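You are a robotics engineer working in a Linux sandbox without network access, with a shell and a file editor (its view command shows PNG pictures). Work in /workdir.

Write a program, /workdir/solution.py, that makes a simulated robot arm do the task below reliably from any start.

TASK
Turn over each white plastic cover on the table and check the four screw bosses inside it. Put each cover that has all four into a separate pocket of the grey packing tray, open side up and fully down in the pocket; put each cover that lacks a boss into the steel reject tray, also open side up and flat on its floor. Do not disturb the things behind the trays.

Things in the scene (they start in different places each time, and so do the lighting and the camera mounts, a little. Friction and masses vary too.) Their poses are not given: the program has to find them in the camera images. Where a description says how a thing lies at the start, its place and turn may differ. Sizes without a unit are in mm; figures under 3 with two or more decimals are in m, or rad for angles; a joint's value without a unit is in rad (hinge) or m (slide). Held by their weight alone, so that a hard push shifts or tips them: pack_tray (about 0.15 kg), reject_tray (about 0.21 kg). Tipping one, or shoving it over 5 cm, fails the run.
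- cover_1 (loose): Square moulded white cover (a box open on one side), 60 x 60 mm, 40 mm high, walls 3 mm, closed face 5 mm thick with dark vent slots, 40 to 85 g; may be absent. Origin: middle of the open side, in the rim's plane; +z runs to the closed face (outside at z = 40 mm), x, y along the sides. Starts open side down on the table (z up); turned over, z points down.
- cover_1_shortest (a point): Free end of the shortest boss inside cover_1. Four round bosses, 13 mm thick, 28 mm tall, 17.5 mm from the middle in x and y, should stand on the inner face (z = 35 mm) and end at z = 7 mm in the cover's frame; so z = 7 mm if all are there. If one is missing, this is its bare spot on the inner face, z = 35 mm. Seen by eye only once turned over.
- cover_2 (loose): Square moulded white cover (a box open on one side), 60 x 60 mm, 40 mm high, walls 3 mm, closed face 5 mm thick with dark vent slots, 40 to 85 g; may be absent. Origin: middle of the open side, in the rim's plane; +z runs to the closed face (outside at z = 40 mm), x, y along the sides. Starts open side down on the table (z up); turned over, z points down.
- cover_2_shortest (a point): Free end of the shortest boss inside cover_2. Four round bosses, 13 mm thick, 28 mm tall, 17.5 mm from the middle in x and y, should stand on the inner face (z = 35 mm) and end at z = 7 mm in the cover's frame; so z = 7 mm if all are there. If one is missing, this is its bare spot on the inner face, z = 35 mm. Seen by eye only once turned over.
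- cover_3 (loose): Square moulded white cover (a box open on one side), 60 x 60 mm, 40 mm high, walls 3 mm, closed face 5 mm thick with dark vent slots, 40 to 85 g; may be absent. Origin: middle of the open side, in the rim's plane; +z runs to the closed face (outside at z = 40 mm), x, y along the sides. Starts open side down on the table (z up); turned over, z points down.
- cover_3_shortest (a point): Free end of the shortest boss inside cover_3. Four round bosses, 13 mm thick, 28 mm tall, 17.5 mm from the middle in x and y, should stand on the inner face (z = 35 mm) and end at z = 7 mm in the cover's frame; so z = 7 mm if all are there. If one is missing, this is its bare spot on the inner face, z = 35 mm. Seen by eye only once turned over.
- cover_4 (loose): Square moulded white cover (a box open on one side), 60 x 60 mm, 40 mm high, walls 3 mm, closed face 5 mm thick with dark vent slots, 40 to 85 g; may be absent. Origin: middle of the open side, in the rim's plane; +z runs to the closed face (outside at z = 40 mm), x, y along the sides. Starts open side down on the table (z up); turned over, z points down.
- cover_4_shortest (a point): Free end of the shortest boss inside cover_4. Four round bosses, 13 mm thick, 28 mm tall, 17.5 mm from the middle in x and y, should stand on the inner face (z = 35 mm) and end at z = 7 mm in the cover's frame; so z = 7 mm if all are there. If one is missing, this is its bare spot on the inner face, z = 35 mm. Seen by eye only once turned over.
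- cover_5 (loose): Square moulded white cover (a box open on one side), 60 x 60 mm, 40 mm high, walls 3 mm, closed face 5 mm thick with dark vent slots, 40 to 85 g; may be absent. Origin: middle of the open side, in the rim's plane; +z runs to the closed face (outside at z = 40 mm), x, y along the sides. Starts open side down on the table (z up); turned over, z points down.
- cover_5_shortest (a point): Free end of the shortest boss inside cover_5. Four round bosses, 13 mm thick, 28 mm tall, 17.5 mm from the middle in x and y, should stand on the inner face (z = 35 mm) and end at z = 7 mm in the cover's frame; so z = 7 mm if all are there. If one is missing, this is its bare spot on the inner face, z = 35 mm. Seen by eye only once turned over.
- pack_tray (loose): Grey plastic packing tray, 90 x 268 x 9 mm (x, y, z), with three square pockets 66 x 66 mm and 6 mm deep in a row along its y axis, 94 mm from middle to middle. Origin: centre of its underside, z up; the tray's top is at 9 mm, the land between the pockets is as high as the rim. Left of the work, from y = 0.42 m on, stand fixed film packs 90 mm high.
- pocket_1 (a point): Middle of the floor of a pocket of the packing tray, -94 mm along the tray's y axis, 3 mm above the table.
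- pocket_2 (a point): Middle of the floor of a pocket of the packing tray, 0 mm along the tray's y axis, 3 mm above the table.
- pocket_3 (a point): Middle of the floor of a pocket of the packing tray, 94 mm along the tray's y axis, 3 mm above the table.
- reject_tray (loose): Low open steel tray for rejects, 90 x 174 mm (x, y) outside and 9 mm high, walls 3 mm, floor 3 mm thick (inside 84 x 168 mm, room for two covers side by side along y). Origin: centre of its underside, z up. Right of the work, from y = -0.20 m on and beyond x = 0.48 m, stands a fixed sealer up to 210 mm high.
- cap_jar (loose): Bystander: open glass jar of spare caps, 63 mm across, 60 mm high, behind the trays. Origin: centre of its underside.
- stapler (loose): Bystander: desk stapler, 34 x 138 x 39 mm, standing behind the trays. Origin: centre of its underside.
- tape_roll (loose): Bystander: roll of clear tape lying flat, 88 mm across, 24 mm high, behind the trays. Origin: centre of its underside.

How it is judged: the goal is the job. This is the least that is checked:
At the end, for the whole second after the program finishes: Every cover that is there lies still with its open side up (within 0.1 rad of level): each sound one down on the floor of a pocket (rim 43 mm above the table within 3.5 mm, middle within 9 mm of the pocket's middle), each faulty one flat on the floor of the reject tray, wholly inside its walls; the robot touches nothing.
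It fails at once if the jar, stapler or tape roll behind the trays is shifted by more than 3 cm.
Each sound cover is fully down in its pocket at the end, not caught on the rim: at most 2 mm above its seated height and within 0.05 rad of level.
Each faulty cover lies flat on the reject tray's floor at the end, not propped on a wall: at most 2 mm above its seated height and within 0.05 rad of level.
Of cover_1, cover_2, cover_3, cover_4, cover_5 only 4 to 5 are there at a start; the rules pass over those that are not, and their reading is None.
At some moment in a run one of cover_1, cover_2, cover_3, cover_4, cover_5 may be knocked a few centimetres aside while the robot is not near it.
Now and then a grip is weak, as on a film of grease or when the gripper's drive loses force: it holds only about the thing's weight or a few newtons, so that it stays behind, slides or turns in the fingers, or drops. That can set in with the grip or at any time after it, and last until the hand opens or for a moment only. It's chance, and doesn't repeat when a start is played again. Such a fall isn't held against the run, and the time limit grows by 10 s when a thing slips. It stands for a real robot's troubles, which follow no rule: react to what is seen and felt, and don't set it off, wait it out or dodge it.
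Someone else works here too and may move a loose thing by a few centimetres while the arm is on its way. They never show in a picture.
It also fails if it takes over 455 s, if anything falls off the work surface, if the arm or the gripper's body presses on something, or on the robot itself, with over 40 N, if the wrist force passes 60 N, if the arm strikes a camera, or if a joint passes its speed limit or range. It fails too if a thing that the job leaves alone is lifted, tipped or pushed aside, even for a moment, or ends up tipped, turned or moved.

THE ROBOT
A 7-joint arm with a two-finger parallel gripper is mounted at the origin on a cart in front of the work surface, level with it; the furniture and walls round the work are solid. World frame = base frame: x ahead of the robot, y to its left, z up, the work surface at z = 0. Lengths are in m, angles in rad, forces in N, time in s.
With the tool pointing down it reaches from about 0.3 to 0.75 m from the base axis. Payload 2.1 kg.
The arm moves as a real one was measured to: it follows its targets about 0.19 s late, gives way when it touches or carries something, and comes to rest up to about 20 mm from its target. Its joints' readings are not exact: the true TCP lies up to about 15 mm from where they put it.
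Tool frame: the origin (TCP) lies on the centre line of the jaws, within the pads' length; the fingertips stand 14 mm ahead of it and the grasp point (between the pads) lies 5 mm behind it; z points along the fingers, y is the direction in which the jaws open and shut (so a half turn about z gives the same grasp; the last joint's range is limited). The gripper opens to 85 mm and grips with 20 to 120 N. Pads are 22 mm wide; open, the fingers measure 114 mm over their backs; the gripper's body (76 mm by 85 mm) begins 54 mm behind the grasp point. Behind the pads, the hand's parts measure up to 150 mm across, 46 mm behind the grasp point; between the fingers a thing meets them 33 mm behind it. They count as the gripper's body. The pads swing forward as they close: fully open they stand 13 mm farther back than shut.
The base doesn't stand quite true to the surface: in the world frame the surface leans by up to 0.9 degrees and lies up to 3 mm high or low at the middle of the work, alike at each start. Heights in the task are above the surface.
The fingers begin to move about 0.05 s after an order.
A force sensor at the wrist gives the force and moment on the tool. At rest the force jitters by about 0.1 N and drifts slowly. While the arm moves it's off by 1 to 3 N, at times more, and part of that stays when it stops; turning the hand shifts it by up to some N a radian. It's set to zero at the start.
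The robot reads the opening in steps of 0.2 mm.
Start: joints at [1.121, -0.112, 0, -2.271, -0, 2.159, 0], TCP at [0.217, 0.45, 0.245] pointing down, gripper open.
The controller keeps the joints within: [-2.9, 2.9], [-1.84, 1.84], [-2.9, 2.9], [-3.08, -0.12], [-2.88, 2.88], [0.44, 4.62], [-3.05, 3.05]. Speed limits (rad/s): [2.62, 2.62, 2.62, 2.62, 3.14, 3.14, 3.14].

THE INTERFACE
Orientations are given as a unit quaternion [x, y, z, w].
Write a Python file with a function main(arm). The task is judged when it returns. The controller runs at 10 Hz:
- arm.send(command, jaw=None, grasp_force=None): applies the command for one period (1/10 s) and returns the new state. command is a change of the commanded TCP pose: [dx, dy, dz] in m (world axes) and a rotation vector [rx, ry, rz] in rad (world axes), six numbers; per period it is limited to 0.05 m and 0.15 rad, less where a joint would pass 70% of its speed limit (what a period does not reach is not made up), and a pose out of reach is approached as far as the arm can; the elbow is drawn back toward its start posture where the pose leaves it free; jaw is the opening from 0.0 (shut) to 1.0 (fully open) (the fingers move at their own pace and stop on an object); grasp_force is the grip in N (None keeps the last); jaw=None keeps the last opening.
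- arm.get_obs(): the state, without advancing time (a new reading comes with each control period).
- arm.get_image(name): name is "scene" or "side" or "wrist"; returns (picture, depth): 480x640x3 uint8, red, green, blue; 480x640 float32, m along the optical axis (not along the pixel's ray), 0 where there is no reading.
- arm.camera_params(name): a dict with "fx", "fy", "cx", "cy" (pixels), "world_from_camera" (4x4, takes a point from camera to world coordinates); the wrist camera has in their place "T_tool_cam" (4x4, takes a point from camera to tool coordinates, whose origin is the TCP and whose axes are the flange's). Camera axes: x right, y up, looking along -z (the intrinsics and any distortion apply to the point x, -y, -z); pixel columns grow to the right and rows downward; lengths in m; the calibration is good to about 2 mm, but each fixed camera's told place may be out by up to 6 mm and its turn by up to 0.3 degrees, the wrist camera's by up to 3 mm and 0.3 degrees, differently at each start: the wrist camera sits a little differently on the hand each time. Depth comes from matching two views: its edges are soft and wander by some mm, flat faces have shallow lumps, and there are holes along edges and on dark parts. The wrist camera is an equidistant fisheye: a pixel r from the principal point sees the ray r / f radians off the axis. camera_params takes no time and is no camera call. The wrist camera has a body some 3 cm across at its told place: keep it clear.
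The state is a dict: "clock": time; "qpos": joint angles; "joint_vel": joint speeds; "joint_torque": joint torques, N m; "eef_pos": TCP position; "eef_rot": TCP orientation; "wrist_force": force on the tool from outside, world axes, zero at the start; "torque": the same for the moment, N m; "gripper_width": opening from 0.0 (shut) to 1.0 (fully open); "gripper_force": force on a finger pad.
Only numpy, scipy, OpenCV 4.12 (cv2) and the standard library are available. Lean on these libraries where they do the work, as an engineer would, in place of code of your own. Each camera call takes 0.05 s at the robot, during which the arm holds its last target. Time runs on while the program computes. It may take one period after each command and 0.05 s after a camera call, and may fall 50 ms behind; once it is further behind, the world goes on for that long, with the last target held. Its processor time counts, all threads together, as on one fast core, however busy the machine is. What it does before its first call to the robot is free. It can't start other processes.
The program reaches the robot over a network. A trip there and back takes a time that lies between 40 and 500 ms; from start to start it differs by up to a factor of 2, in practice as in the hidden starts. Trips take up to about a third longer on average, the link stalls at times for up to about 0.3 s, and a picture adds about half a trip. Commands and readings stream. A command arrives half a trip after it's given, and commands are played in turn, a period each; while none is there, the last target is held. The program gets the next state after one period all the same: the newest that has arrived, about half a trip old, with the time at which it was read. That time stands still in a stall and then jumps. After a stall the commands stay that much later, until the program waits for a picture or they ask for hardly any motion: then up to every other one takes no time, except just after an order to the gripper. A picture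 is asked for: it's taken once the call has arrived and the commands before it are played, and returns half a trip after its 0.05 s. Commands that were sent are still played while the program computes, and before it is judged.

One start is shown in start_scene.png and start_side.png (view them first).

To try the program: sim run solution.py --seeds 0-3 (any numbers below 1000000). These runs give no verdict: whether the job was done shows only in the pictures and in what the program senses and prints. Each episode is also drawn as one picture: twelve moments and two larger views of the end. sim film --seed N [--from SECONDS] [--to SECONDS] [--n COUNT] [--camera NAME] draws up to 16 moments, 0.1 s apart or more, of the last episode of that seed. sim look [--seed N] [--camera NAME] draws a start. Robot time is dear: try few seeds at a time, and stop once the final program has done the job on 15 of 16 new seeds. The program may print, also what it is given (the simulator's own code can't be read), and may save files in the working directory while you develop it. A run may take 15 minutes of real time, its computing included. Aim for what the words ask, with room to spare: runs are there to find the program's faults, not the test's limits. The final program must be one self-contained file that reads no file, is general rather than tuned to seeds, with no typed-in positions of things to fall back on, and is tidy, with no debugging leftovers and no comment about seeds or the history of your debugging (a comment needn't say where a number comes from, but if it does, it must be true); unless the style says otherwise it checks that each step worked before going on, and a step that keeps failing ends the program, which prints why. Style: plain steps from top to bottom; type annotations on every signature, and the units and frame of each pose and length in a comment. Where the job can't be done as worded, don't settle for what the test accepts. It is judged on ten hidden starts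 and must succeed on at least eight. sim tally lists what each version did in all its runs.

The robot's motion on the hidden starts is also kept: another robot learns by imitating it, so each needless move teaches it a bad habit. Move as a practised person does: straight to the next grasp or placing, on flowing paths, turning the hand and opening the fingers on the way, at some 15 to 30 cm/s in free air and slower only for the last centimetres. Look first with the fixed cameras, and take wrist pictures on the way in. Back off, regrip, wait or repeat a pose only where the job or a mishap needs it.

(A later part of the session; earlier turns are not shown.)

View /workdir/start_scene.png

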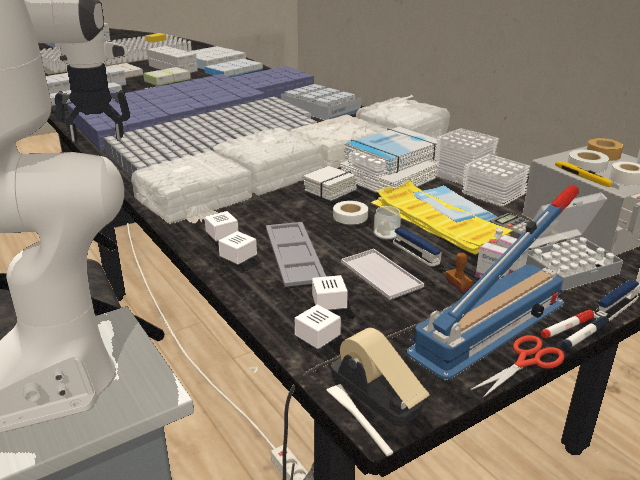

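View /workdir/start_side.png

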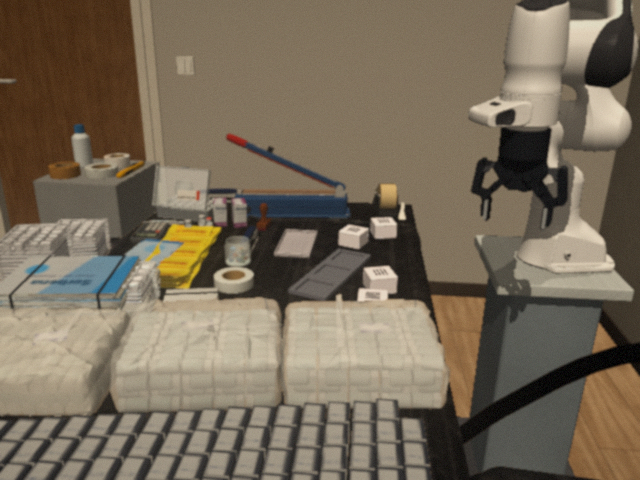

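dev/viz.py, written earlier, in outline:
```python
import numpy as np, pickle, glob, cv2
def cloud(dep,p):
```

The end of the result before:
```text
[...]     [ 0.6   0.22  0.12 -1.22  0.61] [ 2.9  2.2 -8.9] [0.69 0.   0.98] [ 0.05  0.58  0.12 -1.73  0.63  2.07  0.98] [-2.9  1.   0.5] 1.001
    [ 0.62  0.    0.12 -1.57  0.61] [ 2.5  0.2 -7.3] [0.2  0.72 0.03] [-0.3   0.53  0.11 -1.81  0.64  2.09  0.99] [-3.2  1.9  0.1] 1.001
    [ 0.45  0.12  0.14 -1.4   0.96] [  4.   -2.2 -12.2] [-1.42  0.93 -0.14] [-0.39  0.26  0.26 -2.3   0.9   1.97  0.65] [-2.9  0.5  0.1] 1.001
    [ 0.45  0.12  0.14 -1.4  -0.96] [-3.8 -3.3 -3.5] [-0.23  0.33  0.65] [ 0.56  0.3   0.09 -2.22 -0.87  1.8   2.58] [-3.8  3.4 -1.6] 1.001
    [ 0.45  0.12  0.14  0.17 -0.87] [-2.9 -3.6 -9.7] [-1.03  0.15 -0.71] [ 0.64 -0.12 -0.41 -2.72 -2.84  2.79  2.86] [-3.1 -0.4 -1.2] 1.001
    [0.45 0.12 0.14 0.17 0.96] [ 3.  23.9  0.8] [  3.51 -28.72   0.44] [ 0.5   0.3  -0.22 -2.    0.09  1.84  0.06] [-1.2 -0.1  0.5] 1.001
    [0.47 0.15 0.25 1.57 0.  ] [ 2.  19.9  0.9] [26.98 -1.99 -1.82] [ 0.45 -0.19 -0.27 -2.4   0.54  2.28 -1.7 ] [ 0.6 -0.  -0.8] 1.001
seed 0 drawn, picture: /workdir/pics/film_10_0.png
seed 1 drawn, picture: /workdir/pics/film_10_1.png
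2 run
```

```bash
cd /workdir; cat > dev/v1.py <<'E'
import numpy as np, pickle, glob, cv2
f=sorted(glob.glob('dev/e1_*.pkl'))[0]
log,pics,sc,wp=pickle.load(open(f,'rb'))
ims=[p[0][0][...,::-1] for p in pics]
cv2.imwrite('dev/o.png',np.vstack([np.hstack(ims[i:i+3]) for i in (0,3,6)]))
np.set_printoptions(precision=1,suppress=True,linewidth=150)
for n,o in log[:60]: print(round(o['clock'],2),n[:3]*1000,o['eef_pos']*1000,o['wrist_force'])
for n,o in log[-92:]: print(round(o['clock'],2),n[:3]*1000,o['eef_pos']*1000,o['wrist_force'])
print([round(o['gripper_width']*85,1) for n,o in log[60:180]])
E
python3 dev/v1.py
```

View /workdir/dev/o.png

View /workdir/pics/film_10_0.png

```text
0.41 [218.3 448.5 245. ] [217.2 450.  242.7] [-0.2 -0.1  0. ]
0.49 [222.1 443.9 245.1] [217.2 450.  242.7] [-0.1  0.  -0.1]
0.59 [228.4 436.4 245.2] [217.2 450.  242.7] [-0.1  0.1 -0.1]
0.71 [237.1 426.2 245.4] [217.2 450.  242.7] [-0.1 -0.1 -0. ]
0.82 [247.9 413.4 245.6] [217.3 449.9 242.7] [-0.3 -0.  -0. ]
0.9 [260.7 398.2 245.9] [217.8 449.7 242.6] [-0.6 -0.  -0. ]
1.03 [275.1 381.1 246.1] [221.9 446.7 241.7] [-0.4  1.   0.7]
1.13 [291.  362.3 246.5] [228.8 441.1 239.9] [-0.3  1.3 -0.4]
1.19 [307.9 342.3 246.8] [234.4 436.1 238.9] [-0.3  0.8 -0.4]
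1.28 [325.5 321.3 247.1] [245.1 425.8 237.9] [-1.8  0.8  0.2]
1.38 [343.5 300.  247.5] [257.9 412.8 237.9] [-0.8  2.2 -1.5]
1.52 [361.5 278.7 247.9] [281.8 386.8 239. ] [-1.3  1.4  0.3]
1.63 [379.1 257.7 248.2] [300.3 365.3 240. ] [-0.3  0.5  1.2]
1.72 [396.  237.7 248.5] [315.  347.8 240.7] [-0.1  2.1 -0.3]
1.81 [411.9 218.9 248.9] [331.4 327.8 241.3] [-1.3  1.  -1.1]
1.89 [426.3 201.8 249.1] [346.4 309.4 241.8] [0.7 0.4 0.3]
2.02 [439.1 186.6 249.4] [368.6 281.8 242.3] [-0.6 -0.   0.3]
2.08 [449.9 173.8 249.6] [379.4 267.1 242.1] [-1.   0.2  0. ]
2.23 [458.6 163.6 249.8] [400.1 234.8 241.1] [-1.1  0.6  0.2]
2.28 [464.9 156.1 249.9] [406.3 224.9 241.2] [-0.   1.3  0.3]
2.38 [468.7 151.5 250. ] [418.  206.9 242.8] [-2.  -0.9 -0.8]
2.52 [470. 150. 250.] [433.  186.4 245.4] [-2.  -0.8 -0.2]
2.63 [470. 150. 250.] [444.6 171.9 246.6] [-1.2 -0.6  0.1]
2.73 [470. 150. 250.] [452.5 162.4 246.6] [-0.4  0.  -1.1]
2.79 [470. 150. 250.] [455.9 158.7 246.3] [-0.9 -0.  -0.6]
2.88 [470. 150. 250.] [459.9 154.6 245.7] [-1.2 -0.7  0.1]
3.03 [470. 150. 250.] [463.9 150.4 244.9] [-1.  -0.4  0.4]
3.12 [470. 150. 250.] [464.8 149.5 244.7] [-0.9  0.  -0.4]
3.21 [470. 150. 250.] [465.  149.4 244.8] [-1.4 -0.1 -0.3]
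3.33 [470. 150. 250.] [465.  149.7 245. ] [-1.4  0.  -0.2]
3.38 [470. 150. 250.] [465.  149.8 245. ] [-1.5  0.1 -0.3]
3.52 [470. 150. 250.] [465.  149.7 245.2] [-1.4  0.2 -0.2]
4.15 [469.6 149.4 247.8] [465.1 149.3 245.1] [-1.7  0.2 -0.1]
4.21 [468.4 147.6 241.3] [465.1 149.3 245.1] [-1.6  0.1 -0.1]
4.34 [466.5 144.8 231. ] [465.1 149.2 245. ] [-1.6  0.1 -0.2]
4.41 [464.2 141.2 217.8] [465.1 149.2 245. ] [-1.6  0.4 -0.1]
4.48 [461.4 137.1 202.8] [464.9 149.5 244.9] [-1.6  0.5 -0.2]
4.66 [458.6 132.9 187.2] [464.8 150.  243.7] [-1.4  0.1  0.4]
4.73 [455.8 128.8 172.2] [465.4 151.2 241.2] [-0.9  0.3  1.7]
4.81 [453.5 125.2 159. ] [465.4 152.  235.9] [-1.6  0.1  1. ]
4.95 [451.6 122.4 148.7] [463.2 149.7 218.8] [-0.8  0.9  1.4]
5.05 [450.4 120.6 142.2] [460.3 145.3 203.5] [-1.2 -0.3  0.8]
5.12 [450. 120. 140.] [457.6 141.1 191.7] [-3.5 -0.3  0.2]
5.24 [450. 120. 140.] [453.1 134.4 173.9] [-0.9 -2.   1.8]
5.35 [450. 120. 140.] [450.7 127.4 159.6] [-1.4 -0.9  2.1]
5.47 [450. 120. 140.] [450.5 122.6 147.3] [-2.2 -1.   1.5]
5.53 [450. 120. 140.] [450.2 120.6 141.5] [-1.4 -1.   1.7]
5.65 [450. 120. 140.] [449.2 117.4 134.6] [-2.1 -0.7  1.5]
5.73 [450. 120. 140.] [448.7 116.3 132.8] [-1.  -1.   1.8]
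5.85 [450. 120. 140.] [448.6 116.8 132.7] [-1.3 -0.5  1.8]
5.92 [450. 120. 140.] [448.5 117.4 132.7] [-1.1 -0.5  2.1]
6.0 [450. 120. 140.] [448.3 118.1 132.7] [-1.  -0.1  2.3]
6.16 [450. 120. 140.] [448.2 118.4 132.7] [-1.5 -0.2  1.7]
6.76 [450. 120. 140.] [448.2 118.2 132.6] [-1.4 -0.2  1.9]
6.87 [450. 120. 140.] [448.2 118.2 132.6] [-1.4 -0.2  1.8]
6.92 [450. 120. 140.] [448.2 118.2 132.6] [-1.5 -0.1  1.7]
7.06 [450. 120. 140.] [448.2 118.2 132.6] [-1.4 -0.1  1.7]
7.17 [450. 120. 140.] [448.1 119.  133.2] [-1.1  0.6  2.9]
7.26 [450. 120. 140.] [447.1 121.  134.8] [-1.3  0.7  1.9]
7.36 [450. 120. 140.] [444.9 122.7 136.6] [-1.2 -0.1  3. ]
45.73 [470. 150. 250.] [472.2 170.1 250.4] [-1.6 -0.   1.7]
45.81 [470. 150. 250.] [472.2 170.  250.4] [-1.6 -0.2  1.6]
46.55 [471. 150. 250.] [472.  169.8 250.9] [-1.5 -0.   1.7]
46.65 [472. 150. 250.] [472.  169.8 250.9] [-1.6 -0.2  1.7]
46.75 [473. 150. 250.] [472.  169.8 250.9] [-1.6 -0.1  1.5]
46.85 [474. 150. 250.] [472.  169.8 251. ] [-1.6 -0.1  1.5]
46.95 [475. 150. 250.] [472.1 169.8 251.1] [-1.6  0.1  1.3]
47.05 [476. 150. 250.] [472.4 169.8 251.5] [-1.7 -0.2  1.5]
47.1 [477. 150. 250.] [472.6 169.8 251.8] [-1.7  0.1  1.8]
47.22 [478. 150. 250.] [473.5 169.7 252.2] [-1.4  0.2  1.2]
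47.34 [479. 150. 250.] [474.6 169.6 252.3] [-1.6  0.1  1.7]
47.41 [480. 150. 250.] [475.3 169.6 252.3] [-1.5  0.2  1.9]
47.55 [481. 150. 250.] [476.7 169.6 252.1] [-1.5 -0.   1.3]
47.65 [482. 150. 250.] [477.8 169.6 252. ] [-1.7 -0.3  1.4]
47.73 [483. 150. 250.] [478.5 169.6 252. ] [-1.5 -0.   1.6]
47.8 [484. 150. 250.] [479.3 169.6 252. ] [-1.6 -0.2  1.5]
47.93 [485. 150. 250.] [480.6 169.6 252. ] [-1.   0.1  1.7]
48.04 [484. 150. 250.] [481.7 169.5 252. ] [-1.1 -0.   1.8]
48.14 [483. 150. 250.] [482.7 169.5 252. ] [-1.5 -0.1  1.4]
48.24 [482. 150. 250.] [483.7 169.5 252. ] [-1.7 -0.4  1.5]
48.32 [481. 150. 250.] [484.4 169.5 252. ] [-1.7 -0.4  1.6]
48.42 [480. 150. 250.] [485.1 169.5 251.9] [-1.2 -0.1  1.6]
48.53 [479. 150. 250.] [485.  169.6 251.7] [-1.8 -0.2  1.7]
48.62 [478. 150. 250.] [484.9 169.7 251.7] [-1.5 -0.5  1.7]
48.72 [477. 150. 250.] [484.7 169.9 251.7] [-1.4 -0.4  1.6]
48.83 [476. 150. 250.] [484.5 170.1 251.6] [-1.5 -0.1  1.7]
48.94 [475. 150. 250.] [484.3 170.2 251.6] [-1.3 -0.   1.6]
49.05 [474. 150. 250.] [484.1 170.4 251.6] [-1.3 -0.2  1.7]
49.12 [473. 150. 250.] [484.  170.5 251.6] [-1.3  0.1  1.9]
49.23 [472. 150. 250.] [483.8 170.6 251.6] [-1.7  0.3  1.8]
49.32 [471. 150. 250.] [483.7 170.7 251.5] [-1.4  0.2  2. ]
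49.44 [470. 150. 250.] [483.5 170.9 251.5] [-1.4 -0.2  1.9]
49.55 [470. 151. 250.] [483.3 171.1 251.5] [-1.4 -0.   1.7]
49.63 [470. 152. 250.] [483.1 171.2 251.4] [-1.4  0.   1.7]
49.73 [470. 153. 250.] [482.8 171.3 251.1] [-1.4 -0.2  2. ]
49.84 [470. 154. 250.] [482.2 171.4 250.4] [-1.5 -0.2  1.6]
49.93 [470. 155. 250.] [481.7 171.7 250. ] [-1.4 -0.1  1.6]
50.02 [470. 156. 250.] [481.4 172.2 249.9] [-1.1 -0.2  1.8]
50.12 [470. 157. 250.] [481.1 173.2 250. ] [-1.   0.   1.7]
50.25 [470. 158. 250.] [480.7 174.7 250. ] [-1.2 -0.1  1.8]
50.27 [470. 159. 250.] [480.6 174.9 250.1] [-1.1  0.   1.5]
50.41 [470. 160. 250.] [480.2 176.3 250.1] [-1.2 -0.2  1.6]
50.53 [470. 161. 250.] [479.8 177.5 250.2] [-1.8  0.1  1.3]
50.62 [470. 162. 250.] [479.6 178.3 250.3] [-1.8  0.2  1.5]
50.73 [470. 163. 250.] [479.3 179.3 250.3] [-1.4  0.   1.9]
50.73 [470. 164. 250.] [479.3 179.3 250.3] [-1.4  0.   1.9]
50.9 [470. 165. 250.] [478.8 180.9 250.4] [-2.  -0.1  1.4]
50.97 [470. 164. 250.] [478.6 181.6 250.5] [-1.6  0.   1.4]
51.13 [470. 163. 250.] [478.1 183.  250.5] [-1.7 -0.3  1.4]
51.25 [470. 162. 250.] [477.8 183.9 250.6] [-1.4 -0.1  1.7]
51.34 [470. 161. 250.] [477.6 184.6 250.6] [-1.5 -0.   1.6]
51.43 [470. 160. 250.] [477.4 185.4 250.7] [-1.4  0.2  1.4]
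51.5 [470. 159. 250.] [477.3 185.6 250.7] [-1.6  0.2  1.4]
51.64 [470. 158. 250.] [477.5 185.  250.7] [-1.4 -0.1  1.8]
51.75 [470. 157. 250.] [477.9 184.  250.7] [-1.6 -0.3  1.5]
51.85 [470. 156. 250.] [478.2 183.1 250.7] [-1.6 -0.5  1.5]
51.95 [470. 155. 250.] [478.6 182.3 250.7] [-1.8 -0.3  1.2]
52.03 [470. 154. 250.] [478.8 181.6 250.7] [-1.6 -0.1  1.5]
52.12 [470. 153. 250.] [479.1 180.9 250.7] [-1.9 -0.2  1.3]
52.25 [470. 152. 250.] [479.5 179.9 250.7] [-1.6 -0.1  1.2]
52.34 [470. 151. 250.] [479.7 179.1 250.7] [-1.7 -0.1  1.4]
52.41 [470. 150. 250.] [479.9 178.6 250.7] [-1.6 -0.5  1.5]
52.5 [470. 150. 251.] [480.2 177.8 250.7] [-1.5 -0.5  1.4]
52.63 [470. 150. 252.] [480.6 176.8 250.7] [-1.3 -0.3  1.4]
52.73 [470. 150. 253.] [480.9 176.  250.7] [-1.4  0.1  1.2]
52.79 [470. 150. 254.] [481.1 175.4 250.6] [-1.1  0.1  1.3]
52.94 [470. 150. 255.] [481.4 174.1 250.5] [-1.3 -0.4  1.5]
53.02 [470. 150. 256.] [481.6 173.6 250.5] [-1.3 -0.2  1.5]
53.15 [470. 150. 257.] [481.5 173.5 250.7] [-1.5  0.1  1.7]
53.23 [470. 150. 258.] [481.4 173.5 251.1] [-1.  -0.3  1.6]
53.35 [470. 150. 259.] [481.1 173.6 252.2] [-1.3  0.3  1.5]
53.41 [470. 150. 260.] [481.  173.6 252.8] [-1.6  0.1  1.9]
53.52 [470. 150. 261.] [480.7 173.6 254. ] [-1.4 -0.3  1.7]
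53.65 [470. 150. 262.] [480.4 173.6 255.2] [-1.1  0.1  1.6]
53.75 [470. 150. 263.] [480.2 173.6 256.1] [-1.6 -0.2  1.5]
53.83 [470. 150. 264.] [480.  173.6 256.8] [-1.9 -0.5  1.3]
53.93 [470. 150. 265.] [479.8 173.6 257.7] [-1.5 -0.3  1.6]
54.04 [470. 150. 264.] [479.5 173.6 258.6] [-1.7 -0.1  1.9]
54.15 [470. 150. 263.] [479.3 173.6 259.6] [-1.3 -0.4  1.9]
54.23 [470. 150. 262.] [479.1 173.7 260.3] [-1.3 -0.3  2. ]
54.27 [470. 150. 261.] [479.  173.7 260.6] [-1.3 -0.3  2.2]
54.45 [470. 150. 260.] [478.6 173.7 262.2] [-1.4  0.2  1.8]
54.53 [470. 150. 259.] [478.7 173.7 262.4] [-1.5  0.2  1.9]
54.61 [470. 150. 258.] [478.7 173.7 262.4] [-1.4  0.1  1.9]
54.74 [470. 150. 257.] [478.7 173.7 262.4] [-1.4  0.1  1.9]
54.8 [470. 150. 256.] [478.7 173.7 262.4] [-1.5  0.1  1.8]
54.94 [470. 150. 255.] [478.7 173.7 262.4] [-1.4  0.   1.8]
55.03 [470. 150. 254.] [478.7 173.7 262.4] [-1.5  0.2  1.8]
55.13 [470. 150. 253.] [478.6 173.7 262.3] [-1.5 -0.2  1.7]
55.25 [470. 150. 252.] [478.2 173.6 261.8] [-1.7  0.2  1.9]
55.35 [470. 150. 251.] [477.6 173.5 261.2] [-1.3 -0.3  1.6]
55.42 [470. 150. 250.] [477.2 173.5 260.7] [-1.3  0.1  1.9]
[60.1, 60.1, 60.1, 60.1, 60.1, 60.1, 60.1, 60.1, 60.1, 60.1, 60.1, 60.1, 60.1, 48.2, 33.2, 18.1, 5.7, 0.0, 0.0, 0.0, 0.0, 0.0, 0.0, 0.0, 0.0, 0.0, 0.0, 0.0, 0.0, 0.0, 0.0, 0.0, 0.0, 0.0, 0.0, 0.0, 0.0, 0.0, 0.0, 0.0, 0.0, 0.0, 0.0, 0.0, 0.0, 0.0, 0.0, 0.0, 0.0, 0.0, 0.0, 0.0, 0.0, 0.0, 0.0, 0.6, 20.7, 35.5, 45.5, 58.9, 77.4, 85.1, 85.1, 85.1, 85.1, 85.1, 85.1, 85.1, 85.1, 85.1, 85.1, 85.1, 85.1, 85.1, 85.1, 85.1, 85.1, 85.1, 85.1, 85.1, 85.1, 85.1, 85.1, 85.1, 85.1, 85.1, 85.1, 85.1, 85.1, 85.1, 85.1, 85.1, 85.1, 85.1, 85.1, 85.1, 85.1, 85.1, 85.1, 85.1, 85.1, 85.1, 85.1, 85.1, 85.1, 85.1, 85.1, 85.1, 85.1, 85.1, 85.1, 85.1, 85.1, 85.1, 85.1, 85.1, 85.1, 85.1, 85.1, 85.1]
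```

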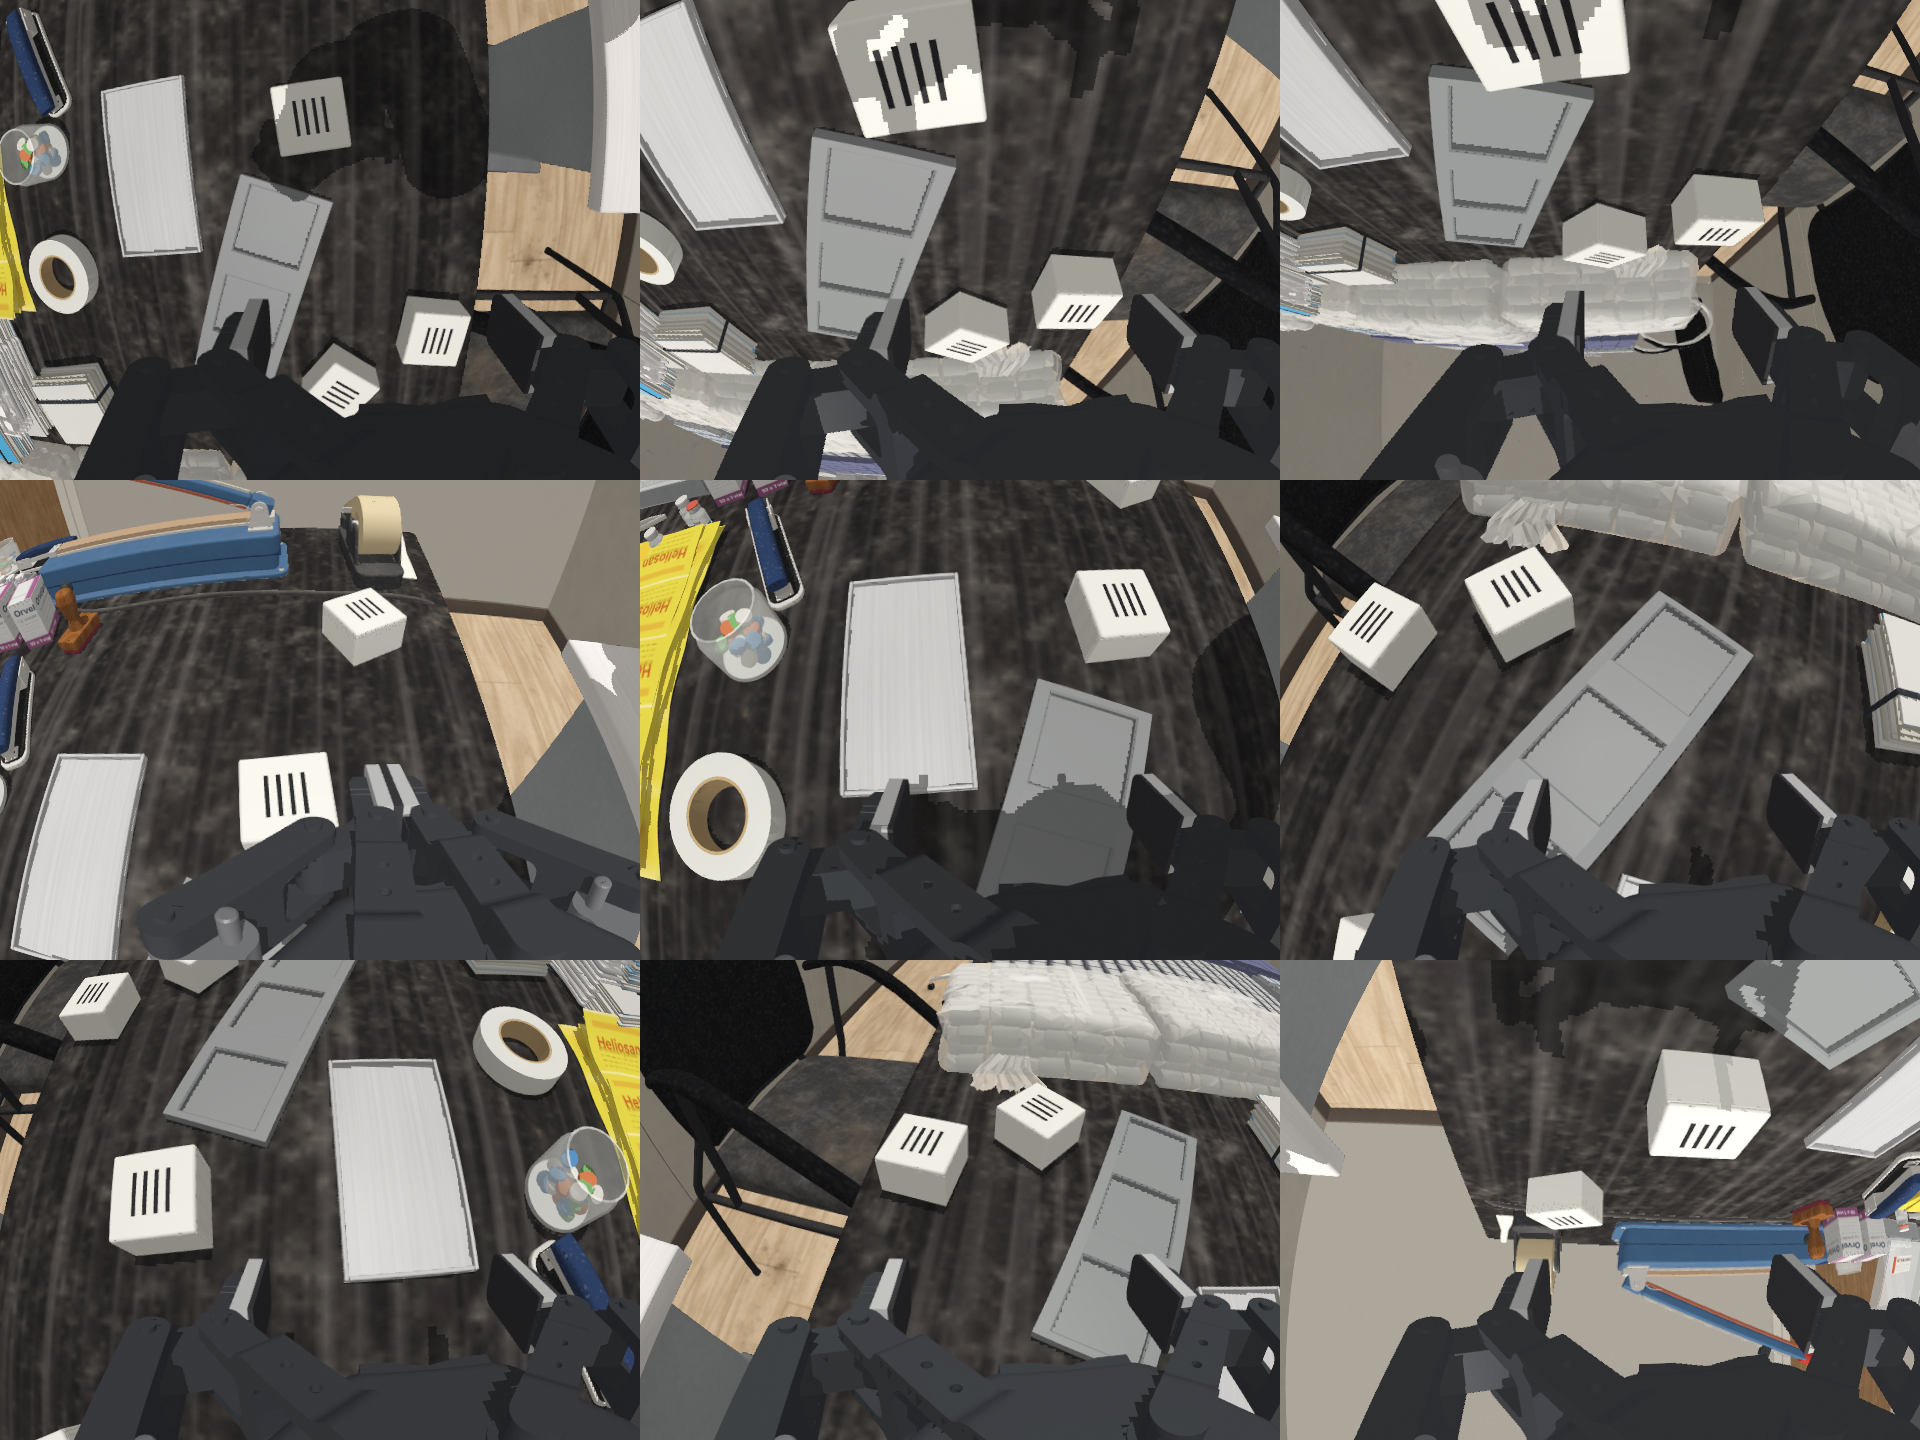

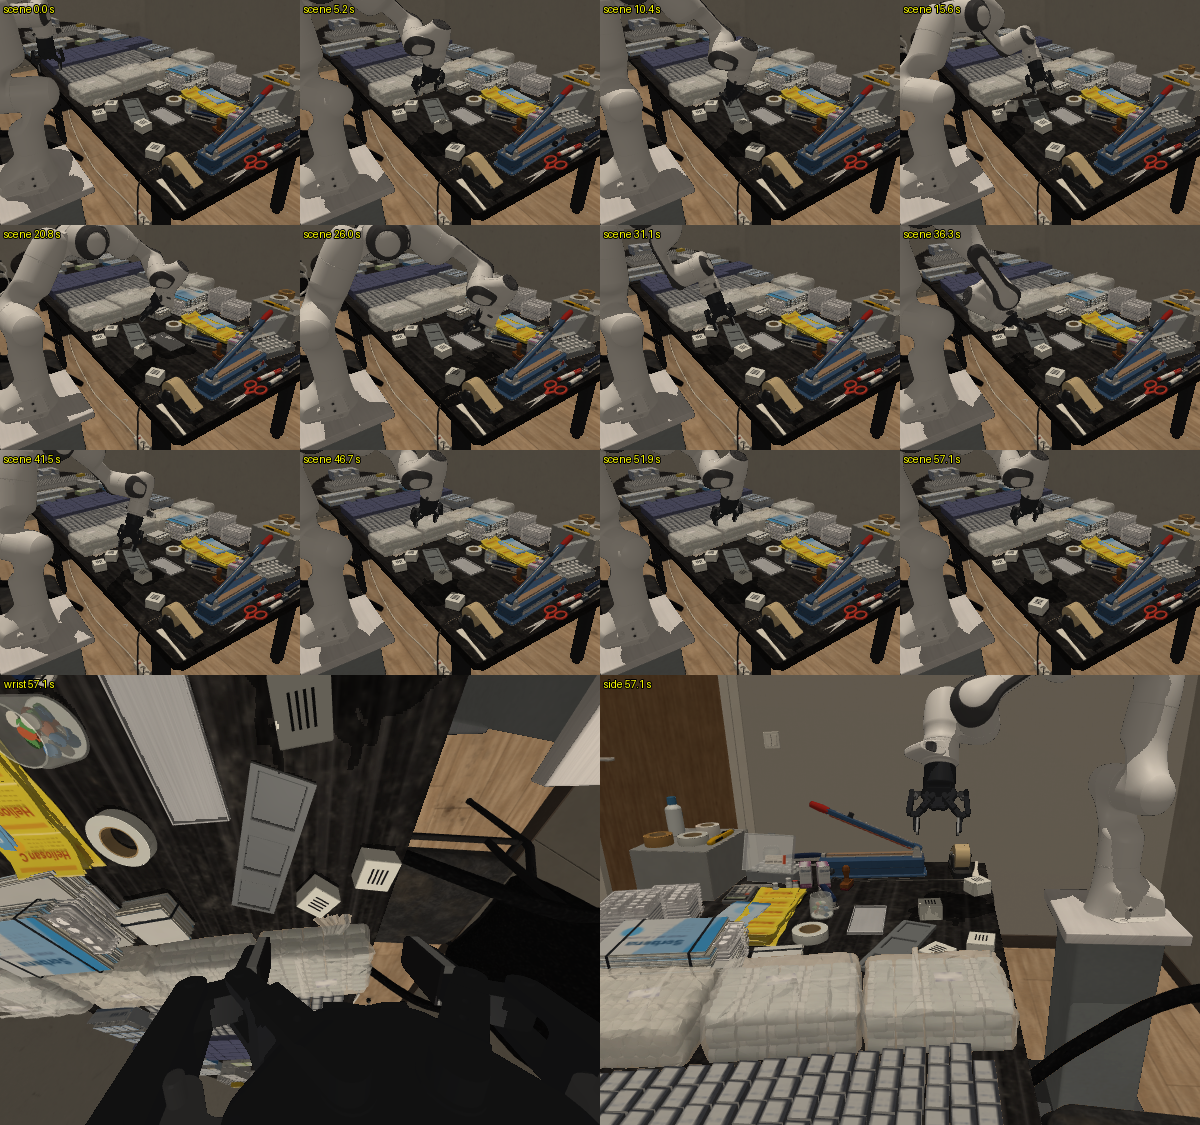

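```bash
cd /workdir; cat > dev/kin.py <<'E'
import numpy as np
from scipy.spatial.transform import Rotation as Rot
DH=[(0,.333,0),(0,0,-np.pi/2),(0,.316,np.pi/2),(.0825,0,np.pi/2),(-.0825,.384,-np.pi/2),(0,0,np.pi/2),(.088,0,np.pi/2)]
def frames(q,L=0.107):
    T=np.eye(4);F=[]
    for (a,d,al),t in zip(DH,q):
        c,s,ca,sa=np.cos(t),np.sin(t),np.cos(al),np.sin(al)
        T=T@np.array([[c,-s,0,a],[s*ca,c*ca,-sa,-d*sa],[s*sa,c*sa,ca,d*ca],[0,0,0,1]]);F.append(T)
    E=T.copy();E[:3,3]+=L*T[:3,2];F.append(E);return np.array(F)
def jac(F):
    z=F[:7,:3,2];return np.vstack([np.cross(z,F[7,:3,3]-F[:7,:3,3]).T,z.T])
def wcloud(dep,p):
    v,u=np.mgrid[:480,:640]; x=(u-p['cx'])/p['fx'];y=(v-p['cy'])/p['fy'];r=np.hypot(x,y)+1e-9;k=np.tan(r)/r
    P=np.stack([x*k*dep,-y*k*dep,-dep],-1);T=p['T_tool_cam'];return P@T[:3,:3].T+T[:3,3]
E
cat > dev/v2.py <<'E'
import sys; sys.path.insert(0,'dev')
from kin import *
import pickle,glob,cv2
np.set_printoptions(precision=4,suppress=True,linewidth=150)
for fi,f in enumerate(sorted(glob.glob('dev/e1_*.pkl'))):
  log,pics,sc,wp=pickle.load(open(f,'rb'))
  ims=[]
  for (im,dep),o,t in pics:
    F=frames(o['qpos'],0)[7]; R=Rot.from_quat(o['eef_rot']).as_matrix()
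    Pt=wcloud(dep,wp);P=Pt@R.T+o['eef_pos']
    m=(dep>0)&(abs(P[...,2])<0.02)&(P[...,0]>0.32)&(P[...,0]<0.72)&(abs(P[...,1]-0.1)<0.28)&(im.mean(-1)<70)
    Q=P[m]
    for i in range(4):
        A=np.c_[Q[:,:2]-[0.5,0.1],np.ones(len(Q))];c=np.linalg.lstsq(A,Q[:,2],rcond=None)[0];r=Q[:,2]-A@c;Q=Q[abs(r)<2.5*r.std()]
    print(F[:3,:3].T@(o['eef_pos']-F[:3,3]),'plane',c*1000,round(r.std()*1000,2))
    h=P[...,2]-((P[...,:2]-[0.5,0.1])@c[:2]+c[2])
    v=cv2.applyColorMap(np.clip((h+0.004)/0.016*255,0,255).astype('u1'),cv2.COLORMAP_JET);v[dep==0]=0;ims.append(v)
    g=(dep>0)&(np.linalg.norm(Pt,axis=-1)<0.07); print('   tip z',np.percentile(Pt[g][:,2],99.7),o['gripper_width'])
  if fi==0: cv2.imwrite('dev/o.png',np.vstack([np.hstack(ims[i:i+3]) for i in (0,3,6)]))
from viz import cloud
for f in sorted(glob.glob('dev/g_*.pkl')):
  d=pickle.load(open(f,'rb'))
  for n in ('scene','side'):
    (im,dep),p=d[n];P=cloud(dep,p)
    m=(dep>0)&(abs(P[...,2])<0.02)&(P[...,0]>0.32)&(P[...,0]<0.72)&(abs(P[...,1]-0.1)<0.28)&(im.mean(-1)<70);Q=P[m]
    for i in range(4):
        A=np.c_[Q[:,:2]-[0.5,0.1],np.ones(len(Q))];c=np.linalg.lstsq(A,Q[:,2],rcond=None)[0];r=Q[:,2]-A@c;Q=Q[abs(r)<2.5*r.std()]
    print(n,c*1000,round(r.std()*1000,2))
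E
python3 dev/v2.py
```

View /workdir/dev/o.png

```text
[ 0.     -0.      0.2664] plane [11.7431 -1.5835  7.3711] 0.76
   tip z 0.02157654386338346 1.0006557377049181
[ 0.     -0.      0.2664] plane [  5.0095 -11.9106   7.4581] 0.64
   tip z 0.0231121193055184 1.0006557377049181
[ 0.     -0.      0.2664] plane [ -0.7029 -13.6828   6.3061] 0.61
   tip z 0.020861002406806925 0.7068852459016393
[ 0.     -0.      0.2664] plane [9.6798 1.1999 5.136 ] 0.66
   tip z 0.028678995549604465 0.0
[ 0.     -0.      0.2664] plane [12.1394  0.4154  4.3994] 0.62
   tip z 0.01738907860487021 1.0006557377049181
[-0.     -0.      0.2664] plane [  3.6948 -14.9894   4.7106] 0.66
   tip z 0.022950245465131747 1.0006557377049181
[-0.     -0.      0.2664] plane [ -1.1869 -19.3558   2.0491] 0.65
   tip z 0.021708192073632553 1.0006557377049181
[-0.     -0.      0.2664] plane [ -3.4489 -22.0647   1.1411] 0.67
   tip z 0.02248871952221372 1.0006557377049181
[-0.      0.      0.2664] plane [ 4.6073 -2.6739  8.8001] 0.59
   tip z 0.019501664961538507 1.0006557377049181
[-0.     -0.      0.2664] plane [-12.278   -4.6666   5.5606] 0.61
   tip z 0.017194119405183783 1.0006557377049181
[-0.     -0.      0.2664] plane [ 9.7884 -6.4649  5.5018] 0.67
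   tip z 0.024779592406516383 1.0006557377049181
[ 0.     -0.      0.2664] plane [ 8.8928 -7.6466  8.0153] 0.81
   tip z 0.01662499958917416 1.0006557377049181
[ 0.     -0.      0.2664] plane [ 8.9202 -1.0812  8.0223] 0.76
   tip z 0.02275796369916111 1.0006557377049181
[ 0.     -0.      0.2664] plane [  2.5772 -11.5103   7.3661] 0.63
   tip z 0.020775327650674393 1.0006557377049181
[ 0.     -0.      0.2664] plane [ -2.0775 -13.5794   6.0622] 0.59
   tip z 0.02604812105184429 0.7068852459016393
[ 0.     -0.      0.2664] plane [7.6174 1.7872 5.751 ] 0.68
   tip z 0.028588307200027193 0.0
[ 0.     -0.      0.2664] plane [9.5365 0.8807 5.2977] 0.63
   tip z 0.021553557557977047 1.0006557377049181
[-0.     -0.      0.2664] plane [  6.4098 -15.6688   5.1623] 0.66
   tip z 0.018576840457280527 1.0006557377049181
[-0.      0.      0.2664] plane [  1.3144 -20.143    2.5542] 0.64
   tip z 0.019022059206933336 1.0006557377049181
[-0.     -0.      0.2664] plane [ -2.3603 -21.7647   2.1002] 0.68
   tip z 0.020579442217953017 1.0006557377049181
[-0.      0.      0.2664] plane [ 5.4284 -2.2912  8.6479] 0.59
   tip z 0.01973650069704952 1.0006557377049181
[-0.     -0.      0.2664] plane [-12.3123  -2.8402   5.5217] 0.62
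   tip z 0.024015943684098397 1.0006557377049181
[-0.     -0.      0.2664] plane [ 9.8385 -4.2835  6.2623] 0.67
   tip z 0.01800861839255116 1.0006557377049181
[ 0.     -0.      0.2664] plane [ 7.2498 -6.9057  8.4235] 0.82
   tip z 0.022073938580027208 1.0006557377049181
scene [-5.2491 -1.5112  0.6094] 2.31
side [-12.0753  -1.8988   3.5947] 2.24
scene [-6.9132 -5.3736 -1.4491] 2.38
side [ -5.2498 -10.7718   8.8335] 2.7
scene [-10.2894  -0.0774   2.246 ] 2.2
side [-2.7699  4.3723 -5.4256] 2.39
scene [-13.328   -1.7144   6.8057] 1.85
side [-19.9481  -3.3924  -4.769 ] 2.24
scene [-16.6358  -4.3599   2.4245] 2.24
side [-9.5905 -1.3014 -3.4151] 2.48
scene [-8.7872 -0.7899  5.2914] 2.04
side [-4.1466 -5.7502  3.6745] 2.0
scene [-13.0832  -4.5303  -0.3935] 2.28
side [-9.4402  6.243  -0.1786] 2.08
scene [-9.0634 -2.1657  1.8171] 2.07
side [-9.6929 -6.3494  2.9934] 2.29
```

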